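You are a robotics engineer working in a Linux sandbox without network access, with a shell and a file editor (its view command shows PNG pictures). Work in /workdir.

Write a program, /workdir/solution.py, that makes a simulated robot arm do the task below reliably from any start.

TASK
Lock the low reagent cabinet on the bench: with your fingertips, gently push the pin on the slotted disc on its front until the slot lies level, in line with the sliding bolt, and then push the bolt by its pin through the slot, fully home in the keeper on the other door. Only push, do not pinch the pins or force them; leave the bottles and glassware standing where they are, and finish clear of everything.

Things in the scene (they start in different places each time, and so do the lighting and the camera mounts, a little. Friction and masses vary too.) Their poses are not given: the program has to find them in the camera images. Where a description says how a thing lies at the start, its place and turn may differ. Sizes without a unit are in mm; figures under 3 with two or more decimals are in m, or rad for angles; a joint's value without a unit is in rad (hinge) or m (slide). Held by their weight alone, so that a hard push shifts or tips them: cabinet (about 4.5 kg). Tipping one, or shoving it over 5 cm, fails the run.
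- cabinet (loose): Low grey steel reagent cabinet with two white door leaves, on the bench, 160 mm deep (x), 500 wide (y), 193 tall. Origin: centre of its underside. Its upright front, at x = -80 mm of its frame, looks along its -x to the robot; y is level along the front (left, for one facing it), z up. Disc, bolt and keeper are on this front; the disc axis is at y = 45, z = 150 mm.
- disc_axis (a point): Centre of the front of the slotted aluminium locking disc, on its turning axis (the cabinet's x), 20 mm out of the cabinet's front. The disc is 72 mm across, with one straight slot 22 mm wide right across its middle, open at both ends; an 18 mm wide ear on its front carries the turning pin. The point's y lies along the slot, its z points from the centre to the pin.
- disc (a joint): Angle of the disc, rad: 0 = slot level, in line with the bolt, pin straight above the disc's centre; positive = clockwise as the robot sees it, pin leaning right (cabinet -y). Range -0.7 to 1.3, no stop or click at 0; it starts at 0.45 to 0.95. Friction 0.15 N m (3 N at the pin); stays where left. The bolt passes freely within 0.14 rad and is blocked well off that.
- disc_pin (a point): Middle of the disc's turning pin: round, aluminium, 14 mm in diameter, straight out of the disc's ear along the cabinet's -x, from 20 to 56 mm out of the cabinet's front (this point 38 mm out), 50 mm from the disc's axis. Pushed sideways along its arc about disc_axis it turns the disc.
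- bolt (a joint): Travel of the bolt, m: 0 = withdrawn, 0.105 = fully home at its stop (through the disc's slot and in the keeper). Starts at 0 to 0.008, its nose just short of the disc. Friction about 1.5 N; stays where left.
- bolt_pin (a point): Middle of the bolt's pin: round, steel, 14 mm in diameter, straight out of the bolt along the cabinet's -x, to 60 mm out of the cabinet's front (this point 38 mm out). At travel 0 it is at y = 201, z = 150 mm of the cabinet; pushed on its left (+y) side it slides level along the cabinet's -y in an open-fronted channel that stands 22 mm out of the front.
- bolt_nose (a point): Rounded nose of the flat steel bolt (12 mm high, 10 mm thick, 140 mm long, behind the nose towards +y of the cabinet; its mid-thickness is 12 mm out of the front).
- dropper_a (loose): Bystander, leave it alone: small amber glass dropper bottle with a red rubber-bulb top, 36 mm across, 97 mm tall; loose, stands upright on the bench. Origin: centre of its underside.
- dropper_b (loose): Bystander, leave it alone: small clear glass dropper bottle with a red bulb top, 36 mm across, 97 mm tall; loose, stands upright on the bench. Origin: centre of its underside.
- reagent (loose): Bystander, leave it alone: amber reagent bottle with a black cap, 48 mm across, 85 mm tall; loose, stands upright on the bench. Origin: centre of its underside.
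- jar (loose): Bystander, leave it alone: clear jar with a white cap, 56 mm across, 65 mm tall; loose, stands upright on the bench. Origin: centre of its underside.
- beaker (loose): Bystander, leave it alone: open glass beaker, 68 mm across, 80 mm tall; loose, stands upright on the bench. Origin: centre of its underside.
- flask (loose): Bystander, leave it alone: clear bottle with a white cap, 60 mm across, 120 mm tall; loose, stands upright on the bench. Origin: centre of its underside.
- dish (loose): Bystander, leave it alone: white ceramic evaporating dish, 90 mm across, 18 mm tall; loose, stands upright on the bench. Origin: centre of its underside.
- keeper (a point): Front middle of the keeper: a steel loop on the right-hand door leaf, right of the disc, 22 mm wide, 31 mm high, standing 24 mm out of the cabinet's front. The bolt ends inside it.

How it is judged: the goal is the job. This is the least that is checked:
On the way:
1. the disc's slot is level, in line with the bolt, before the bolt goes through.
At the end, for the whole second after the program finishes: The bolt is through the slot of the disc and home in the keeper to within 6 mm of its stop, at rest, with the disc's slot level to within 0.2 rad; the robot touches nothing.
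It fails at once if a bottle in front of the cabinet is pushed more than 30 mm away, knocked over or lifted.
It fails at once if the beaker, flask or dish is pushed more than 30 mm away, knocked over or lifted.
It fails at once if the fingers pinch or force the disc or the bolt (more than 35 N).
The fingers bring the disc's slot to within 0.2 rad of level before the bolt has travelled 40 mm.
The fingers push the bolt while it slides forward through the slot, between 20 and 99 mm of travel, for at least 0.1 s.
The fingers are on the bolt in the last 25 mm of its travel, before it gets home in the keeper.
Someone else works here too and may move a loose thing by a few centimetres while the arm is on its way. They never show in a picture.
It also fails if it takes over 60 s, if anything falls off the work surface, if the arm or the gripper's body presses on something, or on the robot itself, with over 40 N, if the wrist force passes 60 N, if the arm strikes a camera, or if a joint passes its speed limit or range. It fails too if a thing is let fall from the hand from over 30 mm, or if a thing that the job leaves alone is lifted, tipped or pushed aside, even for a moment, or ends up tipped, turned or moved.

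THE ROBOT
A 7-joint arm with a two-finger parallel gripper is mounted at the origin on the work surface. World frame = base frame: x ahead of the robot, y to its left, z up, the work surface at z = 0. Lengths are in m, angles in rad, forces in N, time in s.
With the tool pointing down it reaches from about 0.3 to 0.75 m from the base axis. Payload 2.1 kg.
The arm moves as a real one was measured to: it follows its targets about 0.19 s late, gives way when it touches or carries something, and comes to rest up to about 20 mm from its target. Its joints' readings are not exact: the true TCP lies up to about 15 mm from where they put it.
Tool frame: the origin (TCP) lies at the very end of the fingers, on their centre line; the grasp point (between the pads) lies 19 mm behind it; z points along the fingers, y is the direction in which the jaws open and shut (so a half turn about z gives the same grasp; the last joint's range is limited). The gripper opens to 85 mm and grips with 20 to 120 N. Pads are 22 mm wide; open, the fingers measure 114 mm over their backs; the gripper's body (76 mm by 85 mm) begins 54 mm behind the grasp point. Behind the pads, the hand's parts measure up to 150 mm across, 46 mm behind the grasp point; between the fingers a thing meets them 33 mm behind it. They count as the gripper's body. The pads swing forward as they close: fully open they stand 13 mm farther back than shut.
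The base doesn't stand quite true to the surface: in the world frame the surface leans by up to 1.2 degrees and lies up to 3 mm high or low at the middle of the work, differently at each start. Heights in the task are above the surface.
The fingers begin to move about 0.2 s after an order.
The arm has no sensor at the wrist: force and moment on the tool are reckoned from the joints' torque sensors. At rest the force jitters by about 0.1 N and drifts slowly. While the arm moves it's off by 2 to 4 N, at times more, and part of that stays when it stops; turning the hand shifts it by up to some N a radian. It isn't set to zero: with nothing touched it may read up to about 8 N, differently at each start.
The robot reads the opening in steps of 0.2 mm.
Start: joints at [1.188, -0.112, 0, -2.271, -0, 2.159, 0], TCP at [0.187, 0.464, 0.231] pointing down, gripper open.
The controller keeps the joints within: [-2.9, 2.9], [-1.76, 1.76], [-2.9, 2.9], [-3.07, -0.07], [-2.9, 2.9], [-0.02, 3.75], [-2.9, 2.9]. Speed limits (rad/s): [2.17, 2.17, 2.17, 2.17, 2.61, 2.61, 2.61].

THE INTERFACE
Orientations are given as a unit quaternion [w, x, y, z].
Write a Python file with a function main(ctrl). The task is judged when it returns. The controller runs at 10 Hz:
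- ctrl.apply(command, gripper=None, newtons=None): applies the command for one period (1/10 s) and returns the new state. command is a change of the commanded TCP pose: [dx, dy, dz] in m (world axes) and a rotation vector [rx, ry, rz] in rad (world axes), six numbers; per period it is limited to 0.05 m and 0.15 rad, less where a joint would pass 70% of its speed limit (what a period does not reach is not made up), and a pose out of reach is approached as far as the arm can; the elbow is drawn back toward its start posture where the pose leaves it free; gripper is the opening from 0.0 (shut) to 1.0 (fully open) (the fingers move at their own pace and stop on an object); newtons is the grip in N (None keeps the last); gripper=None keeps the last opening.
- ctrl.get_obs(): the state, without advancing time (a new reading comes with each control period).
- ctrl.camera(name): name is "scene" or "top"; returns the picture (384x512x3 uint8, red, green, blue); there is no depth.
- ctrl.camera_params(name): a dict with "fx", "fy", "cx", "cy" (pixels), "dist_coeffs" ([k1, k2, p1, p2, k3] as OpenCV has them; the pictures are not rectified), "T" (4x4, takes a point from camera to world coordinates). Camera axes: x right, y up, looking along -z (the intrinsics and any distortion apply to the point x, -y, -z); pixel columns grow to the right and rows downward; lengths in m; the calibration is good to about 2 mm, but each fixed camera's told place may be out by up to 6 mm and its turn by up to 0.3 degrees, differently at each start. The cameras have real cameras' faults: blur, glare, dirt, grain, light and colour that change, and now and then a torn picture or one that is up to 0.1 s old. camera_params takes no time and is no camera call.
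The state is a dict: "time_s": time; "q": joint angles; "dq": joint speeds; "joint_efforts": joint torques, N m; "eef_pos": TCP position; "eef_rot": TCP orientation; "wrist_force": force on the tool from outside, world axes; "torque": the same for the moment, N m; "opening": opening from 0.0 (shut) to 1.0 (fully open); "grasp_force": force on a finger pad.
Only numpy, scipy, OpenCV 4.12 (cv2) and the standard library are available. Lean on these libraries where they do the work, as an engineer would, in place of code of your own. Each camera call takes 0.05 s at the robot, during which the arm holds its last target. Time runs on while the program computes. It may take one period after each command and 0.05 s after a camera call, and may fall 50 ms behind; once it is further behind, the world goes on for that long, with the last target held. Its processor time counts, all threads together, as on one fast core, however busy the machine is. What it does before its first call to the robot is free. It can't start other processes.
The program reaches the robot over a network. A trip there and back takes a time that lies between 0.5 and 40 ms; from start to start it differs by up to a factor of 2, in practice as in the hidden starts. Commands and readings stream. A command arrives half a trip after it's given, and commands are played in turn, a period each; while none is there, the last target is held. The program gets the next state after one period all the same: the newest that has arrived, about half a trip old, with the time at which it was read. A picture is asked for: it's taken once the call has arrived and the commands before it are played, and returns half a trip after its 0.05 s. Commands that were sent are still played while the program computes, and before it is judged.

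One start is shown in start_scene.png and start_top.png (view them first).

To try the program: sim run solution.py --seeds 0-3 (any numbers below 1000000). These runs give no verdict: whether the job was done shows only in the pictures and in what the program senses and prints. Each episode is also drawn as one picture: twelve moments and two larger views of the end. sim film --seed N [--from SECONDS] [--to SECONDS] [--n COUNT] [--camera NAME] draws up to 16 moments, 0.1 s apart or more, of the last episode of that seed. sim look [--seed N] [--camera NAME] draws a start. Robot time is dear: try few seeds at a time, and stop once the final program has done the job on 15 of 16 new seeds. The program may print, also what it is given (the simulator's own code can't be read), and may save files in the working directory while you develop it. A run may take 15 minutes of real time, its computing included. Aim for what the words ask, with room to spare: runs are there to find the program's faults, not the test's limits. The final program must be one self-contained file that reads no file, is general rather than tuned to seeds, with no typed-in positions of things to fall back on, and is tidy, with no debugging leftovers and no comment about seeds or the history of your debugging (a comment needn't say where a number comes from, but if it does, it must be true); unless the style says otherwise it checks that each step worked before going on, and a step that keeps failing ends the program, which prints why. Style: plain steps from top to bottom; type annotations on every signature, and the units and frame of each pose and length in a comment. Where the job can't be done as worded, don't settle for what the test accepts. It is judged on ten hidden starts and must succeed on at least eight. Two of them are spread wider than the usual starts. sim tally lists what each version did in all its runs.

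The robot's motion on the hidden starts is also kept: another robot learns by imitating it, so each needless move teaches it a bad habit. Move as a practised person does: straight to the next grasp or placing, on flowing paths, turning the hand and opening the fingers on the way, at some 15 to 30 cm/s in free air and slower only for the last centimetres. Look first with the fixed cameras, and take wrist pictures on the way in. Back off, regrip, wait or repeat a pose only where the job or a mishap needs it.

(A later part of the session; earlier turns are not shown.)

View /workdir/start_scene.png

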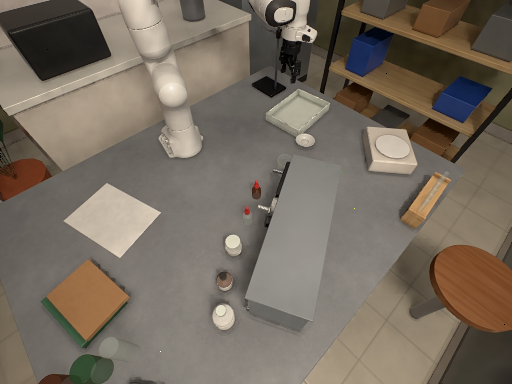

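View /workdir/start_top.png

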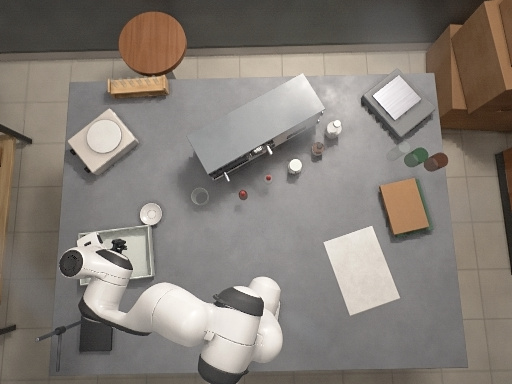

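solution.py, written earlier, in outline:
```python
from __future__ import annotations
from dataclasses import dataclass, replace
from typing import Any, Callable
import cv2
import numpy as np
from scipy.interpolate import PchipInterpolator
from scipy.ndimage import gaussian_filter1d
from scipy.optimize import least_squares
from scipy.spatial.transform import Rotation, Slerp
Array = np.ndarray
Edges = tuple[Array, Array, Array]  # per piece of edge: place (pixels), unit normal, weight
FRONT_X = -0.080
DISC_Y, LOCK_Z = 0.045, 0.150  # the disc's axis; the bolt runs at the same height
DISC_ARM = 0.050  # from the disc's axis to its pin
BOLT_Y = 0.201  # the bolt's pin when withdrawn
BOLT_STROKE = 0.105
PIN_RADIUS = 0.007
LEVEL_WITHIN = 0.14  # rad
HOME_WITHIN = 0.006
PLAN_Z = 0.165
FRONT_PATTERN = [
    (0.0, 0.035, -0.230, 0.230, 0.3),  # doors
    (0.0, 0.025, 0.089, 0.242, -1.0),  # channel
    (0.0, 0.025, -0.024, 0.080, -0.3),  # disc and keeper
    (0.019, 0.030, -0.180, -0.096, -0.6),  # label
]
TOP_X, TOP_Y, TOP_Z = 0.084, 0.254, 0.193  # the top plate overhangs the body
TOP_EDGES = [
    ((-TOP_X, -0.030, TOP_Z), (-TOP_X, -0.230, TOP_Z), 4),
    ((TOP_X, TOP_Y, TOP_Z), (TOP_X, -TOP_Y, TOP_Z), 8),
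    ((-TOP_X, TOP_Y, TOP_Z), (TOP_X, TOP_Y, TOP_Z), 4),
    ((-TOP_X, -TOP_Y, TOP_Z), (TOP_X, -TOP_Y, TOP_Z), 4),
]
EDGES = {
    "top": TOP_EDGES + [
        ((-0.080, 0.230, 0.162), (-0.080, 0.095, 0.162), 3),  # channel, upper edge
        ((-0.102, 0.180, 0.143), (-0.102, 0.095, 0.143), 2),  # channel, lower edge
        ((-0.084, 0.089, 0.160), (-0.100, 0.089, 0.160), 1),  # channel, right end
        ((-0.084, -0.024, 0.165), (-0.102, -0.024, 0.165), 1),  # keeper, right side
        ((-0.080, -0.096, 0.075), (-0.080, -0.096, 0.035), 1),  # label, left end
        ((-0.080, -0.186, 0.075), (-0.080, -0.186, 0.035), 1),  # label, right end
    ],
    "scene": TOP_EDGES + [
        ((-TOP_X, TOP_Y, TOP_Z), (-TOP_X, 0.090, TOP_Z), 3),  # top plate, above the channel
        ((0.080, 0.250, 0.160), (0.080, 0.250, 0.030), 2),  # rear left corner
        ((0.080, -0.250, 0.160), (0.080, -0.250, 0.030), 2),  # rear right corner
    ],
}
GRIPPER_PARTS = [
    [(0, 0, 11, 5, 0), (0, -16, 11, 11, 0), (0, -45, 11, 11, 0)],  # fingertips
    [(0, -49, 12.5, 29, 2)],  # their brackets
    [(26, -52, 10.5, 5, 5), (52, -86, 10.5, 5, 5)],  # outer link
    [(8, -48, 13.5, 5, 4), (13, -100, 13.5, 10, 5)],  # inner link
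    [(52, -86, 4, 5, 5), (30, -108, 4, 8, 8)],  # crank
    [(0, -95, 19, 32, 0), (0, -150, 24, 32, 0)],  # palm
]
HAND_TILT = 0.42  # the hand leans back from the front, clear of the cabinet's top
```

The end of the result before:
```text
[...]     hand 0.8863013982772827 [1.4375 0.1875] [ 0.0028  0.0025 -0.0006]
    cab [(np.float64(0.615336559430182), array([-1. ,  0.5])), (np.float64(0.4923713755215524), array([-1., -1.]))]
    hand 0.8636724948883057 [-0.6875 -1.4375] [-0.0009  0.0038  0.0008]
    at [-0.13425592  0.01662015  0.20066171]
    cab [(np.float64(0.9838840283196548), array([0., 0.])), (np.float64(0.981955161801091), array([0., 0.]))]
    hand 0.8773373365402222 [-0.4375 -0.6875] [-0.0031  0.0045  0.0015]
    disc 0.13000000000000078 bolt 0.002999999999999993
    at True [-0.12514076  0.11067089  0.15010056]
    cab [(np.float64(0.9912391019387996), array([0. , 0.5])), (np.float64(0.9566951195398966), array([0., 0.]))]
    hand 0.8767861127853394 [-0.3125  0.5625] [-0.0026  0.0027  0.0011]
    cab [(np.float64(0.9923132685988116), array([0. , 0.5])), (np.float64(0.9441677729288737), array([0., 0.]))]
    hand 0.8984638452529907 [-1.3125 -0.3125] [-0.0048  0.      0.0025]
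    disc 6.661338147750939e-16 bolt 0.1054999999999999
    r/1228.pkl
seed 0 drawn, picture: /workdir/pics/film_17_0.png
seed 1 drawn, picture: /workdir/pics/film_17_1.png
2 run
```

```bash
cd /workdir; cat > show.py <<'E'
import sys,pickle
from solution import *
np.set_printoptions(precision=1,suppress=True,linewidth=220)
def tool(ob): return pose(np.r_[ob['eef_pos'],Rotation.from_quat(ob['eef_rot'],scalar_first=True).as_rotvec()])
class Fake:
    def __init__(s,g): s.g=g
    def camera_params(s,n): return s.g['ps'][n]
def load(n):
    g=pickle.load(open(f'r/{n}.pkl','rb')); looks=[];cur=None;last=None
    for e in g['ev']:
        if e[0]=='a': cur=None; last=e
        else:
            if cur is None or (e[1]=='top' and cur['scene']): cur=dict(top=[],scene=[],last=last); looks.append(cur)
            cur[e[1]].append(e[2]); cur['ob']=e[3]
    return g,looks
def cams_for(g,L):
    cs=[Camera.read(Fake(g),n) for n in ('top','scene')]
    for c in cs: c.picture=np.mean(L[c.name],0,dtype='f4')
    return cs
YA=np.radians(np.arange(-54,55,3))
def trace(n):
    g,_=load(n)
    for e in g['ev']:
        if e[0]=='c': print('cam');continue
        _,c,o,aim,cab,he=e; sp=lambda p:(transform(np.linalg.inv(cab),p+he)-SPOT_TO_TCP)*1000
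        print('%.2f'%o['time_s'],sp(aim[:3,3]),sp(o['eef_pos']),o['wrist_force']@cab[:3,:3],o['q'])
if __name__=='__main__':
  rows=[]
  for n in sys.argv[1:]:
    g,looks=load(n); R=[[],[]]
    for L in (looks[1:]+looks[-1:]*6)[:6]:
        cab,cs=locate_cabinet(cams_for(g,L),YA); print(n,cab[:3,3]*1000,cv2.Rodrigues(cab[:3,:3])[0].ravel()*1000)
        T=tool(L['ob'])
        for i,c in enumerate(cs):
            o=np.rint(c.project(T,np.array([0,0,-.02]))-40)
            a=cv2.resize(cv2.getRectSubPix(c.picture,(80,80),tuple(o+39.5)),None,fx=4,fy=4,interpolation=cv2.INTER_CUBIC).clip(0,255).astype('u1')
            cv2.circle(a,((c.project(T,np.zeros(3))-o+.5)*4).astype(int),2,(255,0,0),-1)
            cv2.circle(a,((c.project(cab,disc_pin(0.)-[.012,0,0])-o+.5)*4).astype(int),2,(0,255,0),-1)
            R[i].append(a)
    rows+=[np.hstack(r) for r in R]
  cv2.imwrite('v0.png',np.vstack(rows)[...,::-1])
E
python3 show.py 3719 1228; python3 -c "
from show import *; trace(3719)"
```

View /workdir/v0.png

```text
3719 [636.   27.1   3.7] [   8.7    4.1 -312.9]
3719 [635.8  27.1   3.9] [   8.4    4.7 -312.9]
3719 [635.7  28.    4.3] [  11.1    7.8 -314.8]
3719 [635.6  27.    5.4] [   6.9    7.3 -313.2]
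3719 [634.6  24.7   4.6] [   9.6    6.7 -298.7]
3719 [634.6  24.6   4.8] [   8.8    7.  -298.7]
1228 [634.3 -67.7  -3.7] [  1.9  14.5 -27.4]
1228 [636.8 -59.   -3.3] [ -1.5  11.8 -75.5]
1228 [636.6 -58.4  -3.3] [ -2.7  15.2 -75.5]
1228 [635.9 -58.8  -2.6] [ -1.1  13.  -74.5]
1228 [636.6 -59.3  -3. ] [ -1.9  14.4 -74.8]
1228 [636.1 -58.9  -2.9] [ -1.   15.3 -74.9]
cam
cam
cam
cam
0.52 [-568.   278.4  229.3] [-568.   278.4  229.3] [ 1.2  1.8 -2.5] [ 1.2 -0.1  0.  -2.3  0.   2.2 -0. ]
0.62 [-564.2  275.9  230.5] [-567.9  278.4  229.3] [ 1.1  1.7 -2.4] [ 1.2 -0.1 -0.  -2.3  0.   2.2  0. ]
0.72 [-555.8  270.3  233.1] [-566.   278.3  229.3] [ 0.1  2.2 -3. ] [ 1.2 -0.1 -0.  -2.3 -0.   2.2 -0. ]
0.82 [-542.5  261.5  237. ] [-558.4  277.   229.8] [-0.6  3.4 -2.5] [ 1.2 -0.1 -0.  -2.3 -0.   2.2 -0. ]
0.92 [-524.3  249.4  242.1] [-544.   272.5  231.5] [-0.1  2.9 -3.4] [ 1.2 -0.1 -0.  -2.3 -0.   2.2 -0. ]
1.02 [-502.   234.6  247.8] [-523.5  263.5  235.4] [ 0.1  3.4 -3.7] [ 1.2 -0.1 -0.  -2.3 -0.1  2.2 -0. ]
1.12 [-479.   219.3  253. ] [-499.2  249.6  241.5] [-0.2  3.  -4.4] [ 1.1 -0.2 -0.1 -2.3 -0.1  2.2 -0.1]
1.22 [-456.1  204.1  257.5] [-474.   232.6  249. ] [ 1.7  3.3 -3.5] [ 1.1 -0.2 -0.1 -2.4 -0.1  2.1 -0.1]
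1.32 [-433.2  188.9  261.2] [-450.2  214.2  256.3] [-0.4  2.8 -2.9] [ 1.1 -0.3 -0.1 -2.4 -0.2  2.1 -0.1]
1.42 [-410.2  173.6  264. ] [-428.   195.4  262.5] [-0.2  3.6 -3.7] [ 1.  -0.3 -0.1 -2.4 -0.2  2.1 -0.2]
1.52 [-387.2  158.4  266. ] [-407.   176.4  266.9] [ 0.2  2.7 -2.4] [ 1.  -0.4 -0.1 -2.5 -0.2  2.1 -0.2]
1.62 [-364.2  143.1  267. ] [-386.8  156.9  269.6] [ 0.9  2.6 -3.2] [ 1.  -0.4 -0.1 -2.5 -0.3  2.1 -0.2]
1.72 [-341.2  127.8  267.1] [-366.8  137.3  270.9] [ 0.   2.6 -4. ] [ 0.9 -0.4 -0.2 -2.5 -0.3  2.1 -0.3]
1.82 [-318.2  112.5  266.8] [-346.1  119.9  271.3] [ 1.   2.2 -3.6] [ 0.9 -0.5 -0.2 -2.5 -0.3  2.1 -0.3]
1.92 [-295.1   97.2  266. ] [-324.4  104.7  270.3] [ 0.7  2.8 -3.8] [ 0.9 -0.5 -0.2 -2.6 -0.4  2.2 -0.4]
2.02 [-272.1   81.9  264.8] [-301.9   90.5  268.5] [-1.   3.1 -3.9] [ 0.8 -0.5 -0.2 -2.6 -0.4  2.2 -0.4]
2.12 [-249.    66.5  263. ] [-279.3   76.6  266.3] [-0.8  2.4 -4.6] [ 0.8 -0.5 -0.2 -2.6 -0.4  2.3 -0.4]
2.22 [-225.9   51.2  260.7] [-257.2   62.2  264.8] [-1.7  2.3 -4. ] [ 0.7 -0.5 -0.3 -2.6 -0.4  2.3 -0.5]
2.32 [-202.8   35.8  257.7] [-235.    47.9  263.3] [-0.4  2.5 -2.9] [ 0.7 -0.5 -0.3 -2.6 -0.5  2.4 -0.5]
2.42 [-180.2   20.8  254.1] [-212.7   33.7  261. ] [-0.5  2.1 -3.6] [ 0.6 -0.5 -0.3 -2.6 -0.5  2.4 -0.6]
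2.52 [-161.8    8.6  250.7] [-191.6   20.   257.3] [ 1.   1.6 -3.4] [ 0.6 -0.4 -0.3 -2.6 -0.5  2.5 -0.6]
2.62 [-148.3   -0.4  247.8] [-174.6    8.1  251.7] [ 1.2  2.4 -3. ] [ 0.6 -0.4 -0.3 -2.6 -0.5  2.5 -0.6]
2.72 [-139.8   -6.   245.9] [-162.3   -0.7  245.8] [ 0.   1.8 -4.5] [ 0.5 -0.4 -0.3 -2.6 -0.5  2.6 -0.7]
2.82 [-136.    -8.5  245. ] [-153.4   -5.9  241.6] [ 0.1  1.5 -3.5] [ 0.5 -0.3 -0.3 -2.6 -0.5  2.6 -0.7]
2.92 [-136.    -8.5  245. ] [-147.1   -8.2  239.5] [ 0.6  1.8 -3.7] [ 0.5 -0.3 -0.3 -2.6 -0.5  2.6 -0.7]
3.02 [-136.    -8.5  245. ] [-143.1   -8.2  239.5] [ 0.4  2.1 -3.9] [ 0.5 -0.3 -0.3 -2.6 -0.5  2.6 -0.7]
cam
cam
3.27 [-136.4   -6.9  246.2] [-138.4   -4.9  243.6] [ 1.   2.1 -3.7] [ 0.5 -0.3 -0.3 -2.6 -0.5  2.6 -0.7]
3.38 [-134.7   -7.3  243. ] [-137.4   -5.   243.7] [ 0.6  1.8 -3.6] [ 0.5 -0.3 -0.3 -2.6 -0.5  2.6 -0.7]
3.48 [-130.8   -7.9  234.8] [-135.    -5.5  242.7] [-0.7  2.3 -2.4] [ 0.4 -0.3 -0.3 -2.6 -0.5  2.6 -0.7]
3.58 [-127.3   -8.3  225.6] [-131.    -6.7  238.6] [-1.1  2.5 -2.7] [ 0.4 -0.3 -0.3 -2.6 -0.5  2.6 -0.7]
3.67 [-125.    -8.5  216.4] [-126.8   -8.   231. ] [-0.5  2.1 -3.2] [ 0.4 -0.3 -0.3 -2.6 -0.5  2.7 -0.7]
3.77 [-124.    -8.5  207.2] [-123.5   -8.7  221.4] [ 0.2  1.5 -3.5] [ 0.4 -0.2 -0.3 -2.6 -0.5  2.7 -0.7]
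3.88 [-124.    -7.1  197.9] [-121.3   -8.4  211.1] [ 0.   1.2 -3.2] [ 0.4 -0.2 -0.3 -2.6 -0.5  2.7 -0.7]
3.98 [-124.    -4.8  194.2] [-120.5   -7.1  201.4] [-0.2  1.7 -3.5] [ 0.4 -0.2 -0.2 -2.6 -0.5  2.7 -0.7]
4.08 [-124.    -2.   194.1] [-121.    -5.3  194.2] [-0.7  2.7 -3.5] [ 0.3 -0.1 -0.2 -2.6 -0.5  2.8 -0.7]
4.17 [-124.     1.5  194.1] [-122.1   -2.9  190.7] [-0.1  2.7 -3.5] [ 0.3 -0.1 -0.2 -2.6 -0.5  2.8 -0.7]
4.28 [-124.     4.1  194.2] [-123.4   -0.1  190.2] [ 0.5  2.4 -3.4] [ 0.3 -0.1 -0.2 -2.6 -0.5  2.8 -0.7]
4.38 [-124.     6.3  195.1] [-124.2    2.8  190.9] [ 0.9 -0.7 -5.4] [ 0.3 -0.1 -0.2 -2.6 -0.5  2.8 -0.7]
4.47 [-124.     8.4  196.4] [-124.1    2.9  191.2] [ 0.1  0.2 -5.7] [ 0.3 -0.1 -0.2 -2.6 -0.5  2.8 -0.7]
4.58 [-124.    10.7  197.3] [-124.2    3.2  191.3] [ 0.4 -1.  -6. ] [ 0.3 -0.1 -0.2 -2.6 -0.5  2.8 -0.7]
4.67 [-124.   13.  198.] [-124.1    4.2  191.9] [-1.2 -1.9 -4.9] [ 0.3 -0.1 -0.2 -2.6 -0.5  2.8 -0.7]
4.78 [-124.    15.3  198.6] [-124.     6.3  193. ] [-3.6 -4.2 -1.9] [ 0.3 -0.1 -0.1 -2.6 -0.5  2.8 -0.7]
4.88 [-124.    17.7  199.1] [-124.     9.2  194.6] [-4.3 -4.3 -1.8] [ 0.3 -0.1 -0.1 -2.6 -0.5  2.8 -0.7]
4.97 [-124.    20.1  199.5] [-123.9   13.1  196.6] [-4.  -3.6 -2.9] [ 0.3 -0.1 -0.1 -2.6 -0.5  2.8 -0.7]
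5.08 [-124.    22.5  199.8] [-124.1   17.5  198.7] [ 0.7 -2.  -5.9] [ 0.3 -0.1 -0.1 -2.6 -0.5  2.8 -0.6]
5.17 [-124.    24.9  199.9] [-124.1   21.4  199.9] [-0.6 -2.7 -4.6] [ 0.3 -0.1 -0.1 -2.5 -0.5  2.8 -0.6]
5.28 [-124.   27.  200.] [-124.1   24.6  200.7] [-0.1 -2.6 -4.8] [ 0.3 -0.1 -0.1 -2.5 -0.5  2.7 -0.6]
5.38 [-124.   27.  200.] [-124.    27.   201.1] [-0.8 -1.7 -4.3] [ 0.3 -0.1 -0.1 -2.5 -0.5  2.7 -0.6]
5.47 [-124.   27.  200.] [-124.1   28.2  201.3] [-0.7 -2.  -4.2] [ 0.3 -0.1 -0.1 -2.5 -0.5  2.7 -0.6]
5.58 [-124.   27.  200.] [-124.1   28.5  201.4] [-0.6 -2.1 -4.4] [ 0.3 -0.1 -0.1 -2.5 -0.5  2.7 -0.6]
5.67 [-124.   27.  200.] [-124.1   28.5  201.4] [-0.7 -2.  -4.2] [ 0.3 -0.1 -0.1 -2.5 -0.5  2.7 -0.6]
5.78 [-124.   27.  200.] [-124.1   28.5  201.4] [-0.8 -2.  -3.9] [ 0.2 -0.1 -0.1 -2.5 -0.5  2.7 -0.6]
5.88 [-124.   27.  200.] [-124.1   28.4  201.4] [-0.8 -1.9 -3.9] [ 0.2 -0.1 -0.1 -2.5 -0.5  2.7 -0.6]
5.97 [-124.   27.  200.] [-124.1   28.4  201.4] [-0.9 -1.8 -3.8] [ 0.2 -0.1 -0.1 -2.5 -0.5  2.7 -0.6]
6.08 [-124.   27.  200.] [-124.1   28.4  201.4] [-1.  -1.7 -3.7] [ 0.2 -0.1 -0.  -2.5 -0.5  2.7 -0.6]
6.17 [-124.   27.  200.] [-124.1   28.4  201.3] [-1.  -1.6 -3.7] [ 0.2 -0.1 -0.  -2.5 -0.5  2.7 -0.6]
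cam
cam
6.43 [-126.7   26.1  199.9] [-126.8   27.5  201.3] [-1.  -1.5 -3.5] [ 0.2 -0.1 -0.  -2.5 -0.5  2.7 -0.6]
6.53 [-128.1   24.3  203.5] [-126.9   27.4  201.3] [-0.7 -1.2 -4. ] [ 0.2 -0.1 -0.  -2.5 -0.5  2.7 -0.6]
6.63 [-130.6   22.1  211.4] [-127.    27.4  201.5] [-0.1 -0.3 -5.3] [ 0.2 -0.1 -0.  -2.5 -0.5  2.7 -0.6]
6.73 [-132.5   24.2  221.3] [-127.1   27.5  203.8] [ 0.6 -0.1 -6.7] [ 0.2 -0.1 -0.  -2.5 -0.5  2.7 -0.6]
6.83 [-134.4   30.7  233.2] [-127.4   27.7  209.9] [ 0.1 -1.2 -8.2] [ 0.2 -0.1 -0.  -2.5 -0.5  2.7 -0.6]
6.93 [-135.8   40.6  243.1] [-127.6   30.6  220.4] [ 0.2 -0.  -5. ] [ 0.2 -0.2 -0.  -2.5 -0.4  2.7 -0.7]
7.03 [-136.    51.2  244.9] [-127.4   41.3  235.3] [ 1.   0.6 -4.6] [ 0.2 -0.2  0.  -2.5 -0.4  2.6 -0.7]
7.13 [-136.    64.6  244.3] [-129.7   54.4  246.5] [-0.4  2.3 -2.1] [ 0.2 -0.2  0.  -2.5 -0.4  2.6 -0.7]
7.23 [-136.    81.3  243. ] [-133.4   67.4  252.1] [ 0.8  2.7 -3.8] [ 0.2 -0.2  0.  -2.4 -0.4  2.6 -0.7]
7.33 [-136.   101.4  240.7] [-137.9   81.3  254.2] [ 0.4  0.2 -3.9] [ 0.2 -0.2  0.1 -2.4 -0.4  2.6 -0.6]
7.43 [-136.   124.3  237.5] [-142.1   98.6  253.4] [ 1.2 -0.1 -3.7] [ 0.3 -0.1  0.1 -2.4 -0.4  2.6 -0.6]
7.53 [-136.  149.  233.] [-145.3  119.3  249.9] [ 1.2  2.2 -2.7] [ 0.3 -0.1  0.1 -2.4 -0.4  2.6 -0.6]
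7.63 [-136.   173.6  227.2] [-146.6  142.2  244.2] [ 0.1  2.4 -3.4] [ 0.3 -0.1  0.1 -2.3 -0.4  2.5 -0.5]
7.73 [-135.1  197.   217.9] [-146.1  166.   236.2] [-0.   2.8 -3.8] [ 0.3  0.   0.1 -2.3 -0.5  2.5 -0.5]
7.83 [-132.3  217.5  203.4] [-143.7  189.2  225. ] [ 0.1  2.2 -1.8] [ 0.3  0.1  0.1 -2.2 -0.5  2.5 -0.4]
7.93 [-129.5  228.8  188.8] [-139.9  209.6  209.7] [ 0.8  3.1 -3.4] [ 0.4  0.1  0.1 -2.1 -0.5  2.5 -0.4]
8.03 [-127.5  231.   176.3] [-135.7  223.   191.2] [ 0.3  3.5 -2.7] [ 0.4  0.2  0.1 -2.1 -0.5  2.5 -0.3]
8.13 [-125.8  231.   164.1] [-130.8  227.4  173.1] [ 0.3  3.  -3.4] [ 0.4  0.3  0.1 -2.1 -0.6  2.5 -0.3]
8.23 [-124.5  231.   154.2] [-125.7  227.6  158.3] [-0.2  1.3 -2.8] [ 0.4  0.3  0.1 -2.  -0.6  2.5 -0.3]
8.33 [-124.  231.  150.] [-121.6  227.7  148. ] [ 0.1  0.9 -2.1] [ 0.4  0.3  0.1 -2.  -0.6  2.5 -0.3]
8.43 [-124.  231.  150.] [-119.2  228.4  143.2] [-0.3  1.  -3. ] [ 0.4  0.3  0.1 -2.  -0.6  2.5 -0.3]
cam
cam
8.69 [-124.7  230.8  148.6] [-118.9  232.6  143.6] [-0.3  1.3 -3.2] [ 0.4  0.3  0.1 -2.  -0.6  2.6 -0.3]
8.79 [-124.5  227.8  149.1] [-118.7  233.6  144.2] [-0.2  1.4 -3.4] [ 0.4  0.3  0.1 -2.  -0.6  2.6 -0.3]
8.89 [-124.2  224.   149.6] [-116.8  233.6  145.1] [-0.6  2.1 -3.5] [ 0.4  0.3  0.1 -2.  -0.6  2.6 -0.3]
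8.99 [-124.   220.1  150. ] [-114.4  232.4  146.4] [-0.3  1.8 -3. ] [ 0.5  0.3  0.  -2.  -0.6  2.6 -0.3]
9.09 [-124.   216.2  150. ] [-113.3  229.1  147.4] [-0.7  1.4 -3.4] [ 0.5  0.3  0.  -2.  -0.6  2.6 -0.3]
9.19 [-124.   212.2  150. ] [-113.7  224.5  148.1] [ 0.2  1.4 -2.8] [ 0.5  0.3  0.  -2.  -0.6  2.6 -0.3]
9.29 [-124.  208.  150.] [-115.3  219.1  148.7] [ 0.7  2.1 -2.5] [ 0.5  0.3  0.  -2.1 -0.6  2.6 -0.3]
9.39 [-124.   203.6  150. ] [-117.4  213.3  149.4] [ 1.8  4.7 -4.4] [ 0.5  0.3  0.  -2.1 -0.6  2.6 -0.3]
9.49 [-124.  199.  150.] [-119.   209.2  150.4] [ 2.2  4.  -4.8] [ 0.5  0.3 -0.  -2.1 -0.6  2.6 -0.3]
9.59 [-124.   194.3  150. ] [-120.4  204.6  151. ] [ 1.7  3.9 -4. ] [ 0.5  0.3 -0.  -2.1 -0.6  2.6 -0.3]
9.69 [-124.   189.3  150. ] [-121.6  199.2  151.3] [ 2.2  2.8 -4. ] [ 0.5  0.3 -0.  -2.1 -0.6  2.6 -0.3]
9.79 [-124.   184.2  150. ] [-122.4  193.4  151.5] [ 2.   2.9 -4. ] [ 0.5  0.2 -0.  -2.2 -0.6  2.7 -0.3]
9.89 [-124.   178.9  150. ] [-123.1  187.3  151.6] [ 2.   2.8 -2.7] [ 0.5  0.2 -0.  -2.2 -0.6  2.7 -0.3]
9.99 [-124.   173.3  150. ] [-123.7  181.2  151.6] [ 1.9  2.3 -2.8] [ 0.5  0.2 -0.  -2.2 -0.6  2.7 -0.3]
10.09 [-124.   167.6  150. ] [-124.2  175.2  151.5] [ 1.5  4.3 -2.7] [ 0.5  0.2 -0.  -2.2 -0.6  2.7 -0.3]
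10.19 [-124.   161.8  150. ] [-124.6  169.3  151.4] [ 2.3  4.4 -2.9] [ 0.5  0.2 -0.1 -2.2 -0.6  2.7 -0.3]
10.29 [-124.   155.9  150. ] [-124.9  163.5  151.4] [ 2.6  3.8 -3.4] [ 0.5  0.2 -0.1 -2.2 -0.6  2.7 -0.3]
10.39 [-124.   150.1  150. ] [-125.2  157.8  151.3] [ 1.8  4.3 -3.5] [ 0.5  0.2 -0.1 -2.3 -0.6  2.7 -0.3]
10.49 [-124.   144.3  150. ] [-125.2  152.   151.2] [ 1.4  5.  -3.4] [ 0.5  0.2 -0.1 -2.3 -0.6  2.7 -0.3]
10.59 [-124.   138.5  150. ] [-125.3  146.2  151.1] [ 1.4  4.9 -2.8] [ 0.5  0.2 -0.1 -2.3 -0.6  2.7 -0.4]
10.69 [-124.   132.7  150. ] [-125.3  140.2  151. ] [ 1.7  4.8 -2.7] [ 0.5  0.2 -0.1 -2.3 -0.6  2.7 -0.4]
10.79 [-124.   127.8  150. ] [-125.3  134.4  151. ] [ 0.9  4.2 -2. ] [ 0.4  0.1 -0.1 -2.3 -0.6  2.7 -0.4]
10.89 [-124.   123.8  150. ] [-125.3  129.1  150.9] [ 0.7  4.5 -1.7] [ 0.4  0.1 -0.1 -2.3 -0.6  2.7 -0.4]
10.99 [-124.   120.7  150. ] [-125.3  124.6  150.9] [ 1.3  4.8 -3.2] [ 0.4  0.1 -0.1 -2.3 -0.6  2.7 -0.4]
11.09 [-124.   118.1  150. ] [-125.3  121.   150.9] [ 0.9  4.2 -3.3] [ 0.4  0.1 -0.1 -2.3 -0.6  2.7 -0.4]
11.19 [-124.   115.7  150. ] [-125.3  118.3  150.8] [ 0.5  3.9 -3.6] [ 0.4  0.1 -0.1 -2.3 -0.6  2.7 -0.4]
11.29 [-124.   113.3  150. ] [-125.3  116.   150.8] [-0.3  3.4 -3.8] [ 0.4  0.1 -0.1 -2.4 -0.6  2.7 -0.4]
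11.39 [-124.   110.9  150. ] [-125.3  113.8  150.8] [-0.4  3.8 -3.4] [ 0.4  0.1 -0.1 -2.4 -0.6  2.7 -0.4]
11.49 [-124.   108.5  150. ] [-125.3  113.8  150.9] [-0.   5.8 -4.4] [ 0.4  0.1 -0.1 -2.4 -0.6  2.8 -0.4]
11.59 [-124.  106.  150.] [-125.4  113.8  150.9] [ 0.   6.8 -4.2] [ 0.4  0.1 -0.1 -2.4 -0.6  2.8 -0.4]
11.69 [-124.   103.6  150. ] [-125.4  113.7  150.9] [-0.3  7.7 -4. ] [ 0.4  0.1 -0.1 -2.4 -0.6  2.8 -0.4]
11.79 [-124.   101.2  150. ] [-125.4  113.6  150.9] [ 0.1  8.8 -4.4] [ 0.4  0.1 -0.1 -2.4 -0.6  2.8 -0.4]
cam
cam
12.04 [-123.6   97.4  149.8] [-126.1  108.2  150.7] [-0.1  8.3 -4.2] [ 0.4  0.1 -0.1 -2.4 -0.6  2.8 -0.4]
12.14 [-123.8  101.3  150.1] [-126.3  107.3  150.7] [ 0.3  7.9 -4.3] [ 0.4  0.1 -0.1 -2.4 -0.6  2.8 -0.4]
12.24 [-124.6  111.3  151.2] [-126.5  107.5  150.7] [ 1.6  6.3 -4.1] [ 0.4  0.1 -0.1 -2.4 -0.6  2.8 -0.4]
12.34 [-126.   120.6  153.2] [-126.6  107.8  150.8] [ 1.2  3.3 -3.9] [ 0.4  0.1 -0.1 -2.4 -0.6  2.8 -0.4]
12.44 [-127.7  125.1  155.8] [-127.7  107.9  150.3] [ 0.5  2.4 -4.4] [ 0.4  0.1 -0.1 -2.4 -0.6  2.8 -0.4]
12.54 [-130.4  128.5  159.7] [-129.4  108.9  150.4] [ 1.2  2.  -4.6] [ 0.4  0.1 -0.1 -2.4 -0.6  2.8 -0.4]
12.64 [-134.7  132.   166.1] [-130.8  111.9  153. ] [ 0.8  2.  -4.7] [ 0.4  0.1 -0.1 -2.4 -0.6  2.7 -0.4]
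12.74 [-141.3  135.5  175.8] [-133.1  116.7  158.8] [ 1.   2.3 -4.7] [ 0.4  0.1 -0.1 -2.4 -0.6  2.7 -0.4]
12.84 [-151.   138.6  190.3] [-137.8  123.5  168.5] [ 1.6  1.9 -4.6] [ 0.4  0.1 -0.1 -2.4 -0.6  2.7 -0.4]
12.94 [-163.8  140.8  209.1] [-145.7  131.4  182.7] [ 1.6  1.  -4.6] [ 0.4  0.  -0.  -2.3 -0.6  2.6 -0.4]
13.04 [-174.7  141.7  225.4] [-156.5  139.   201.2] [ 1.7  2.  -4.2] [ 0.4 -0.  -0.  -2.3 -0.5  2.6 -0.4]
13.14 [-182.1  142.   236.3] [-167.5  144.4  221.1] [ 0.4  1.7 -3.7] [ 0.5 -0.  -0.  -2.3 -0.5  2.5 -0.4]
13.24 [-185.   142.   240.8] [-175.4  147.3  238.5] [-0.5  1.4 -3.5] [ 0.5 -0.1  0.  -2.3 -0.5  2.5 -0.4]
13.34 [-185.   142.   240.8] [-179.6  147.6  249. ] [-1.6  1.1 -2.5] [ 0.5 -0.1  0.  -2.3 -0.5  2.5 -0.4]
13.44 [-185.   142.   240.8] [-181.8  146.   251.5] [-1.8  1.8 -3. ] [ 0.5 -0.1  0.  -2.4 -0.5  2.5 -0.4]
13.54 [-185.   142.   240.8] [-183.9  144.1  248.9] [-1.1  2.8 -3.2] [ 0.5 -0.1  0.  -2.4 -0.5  2.5 -0.4]
cam
cam
cam
cam
cam
cam
```

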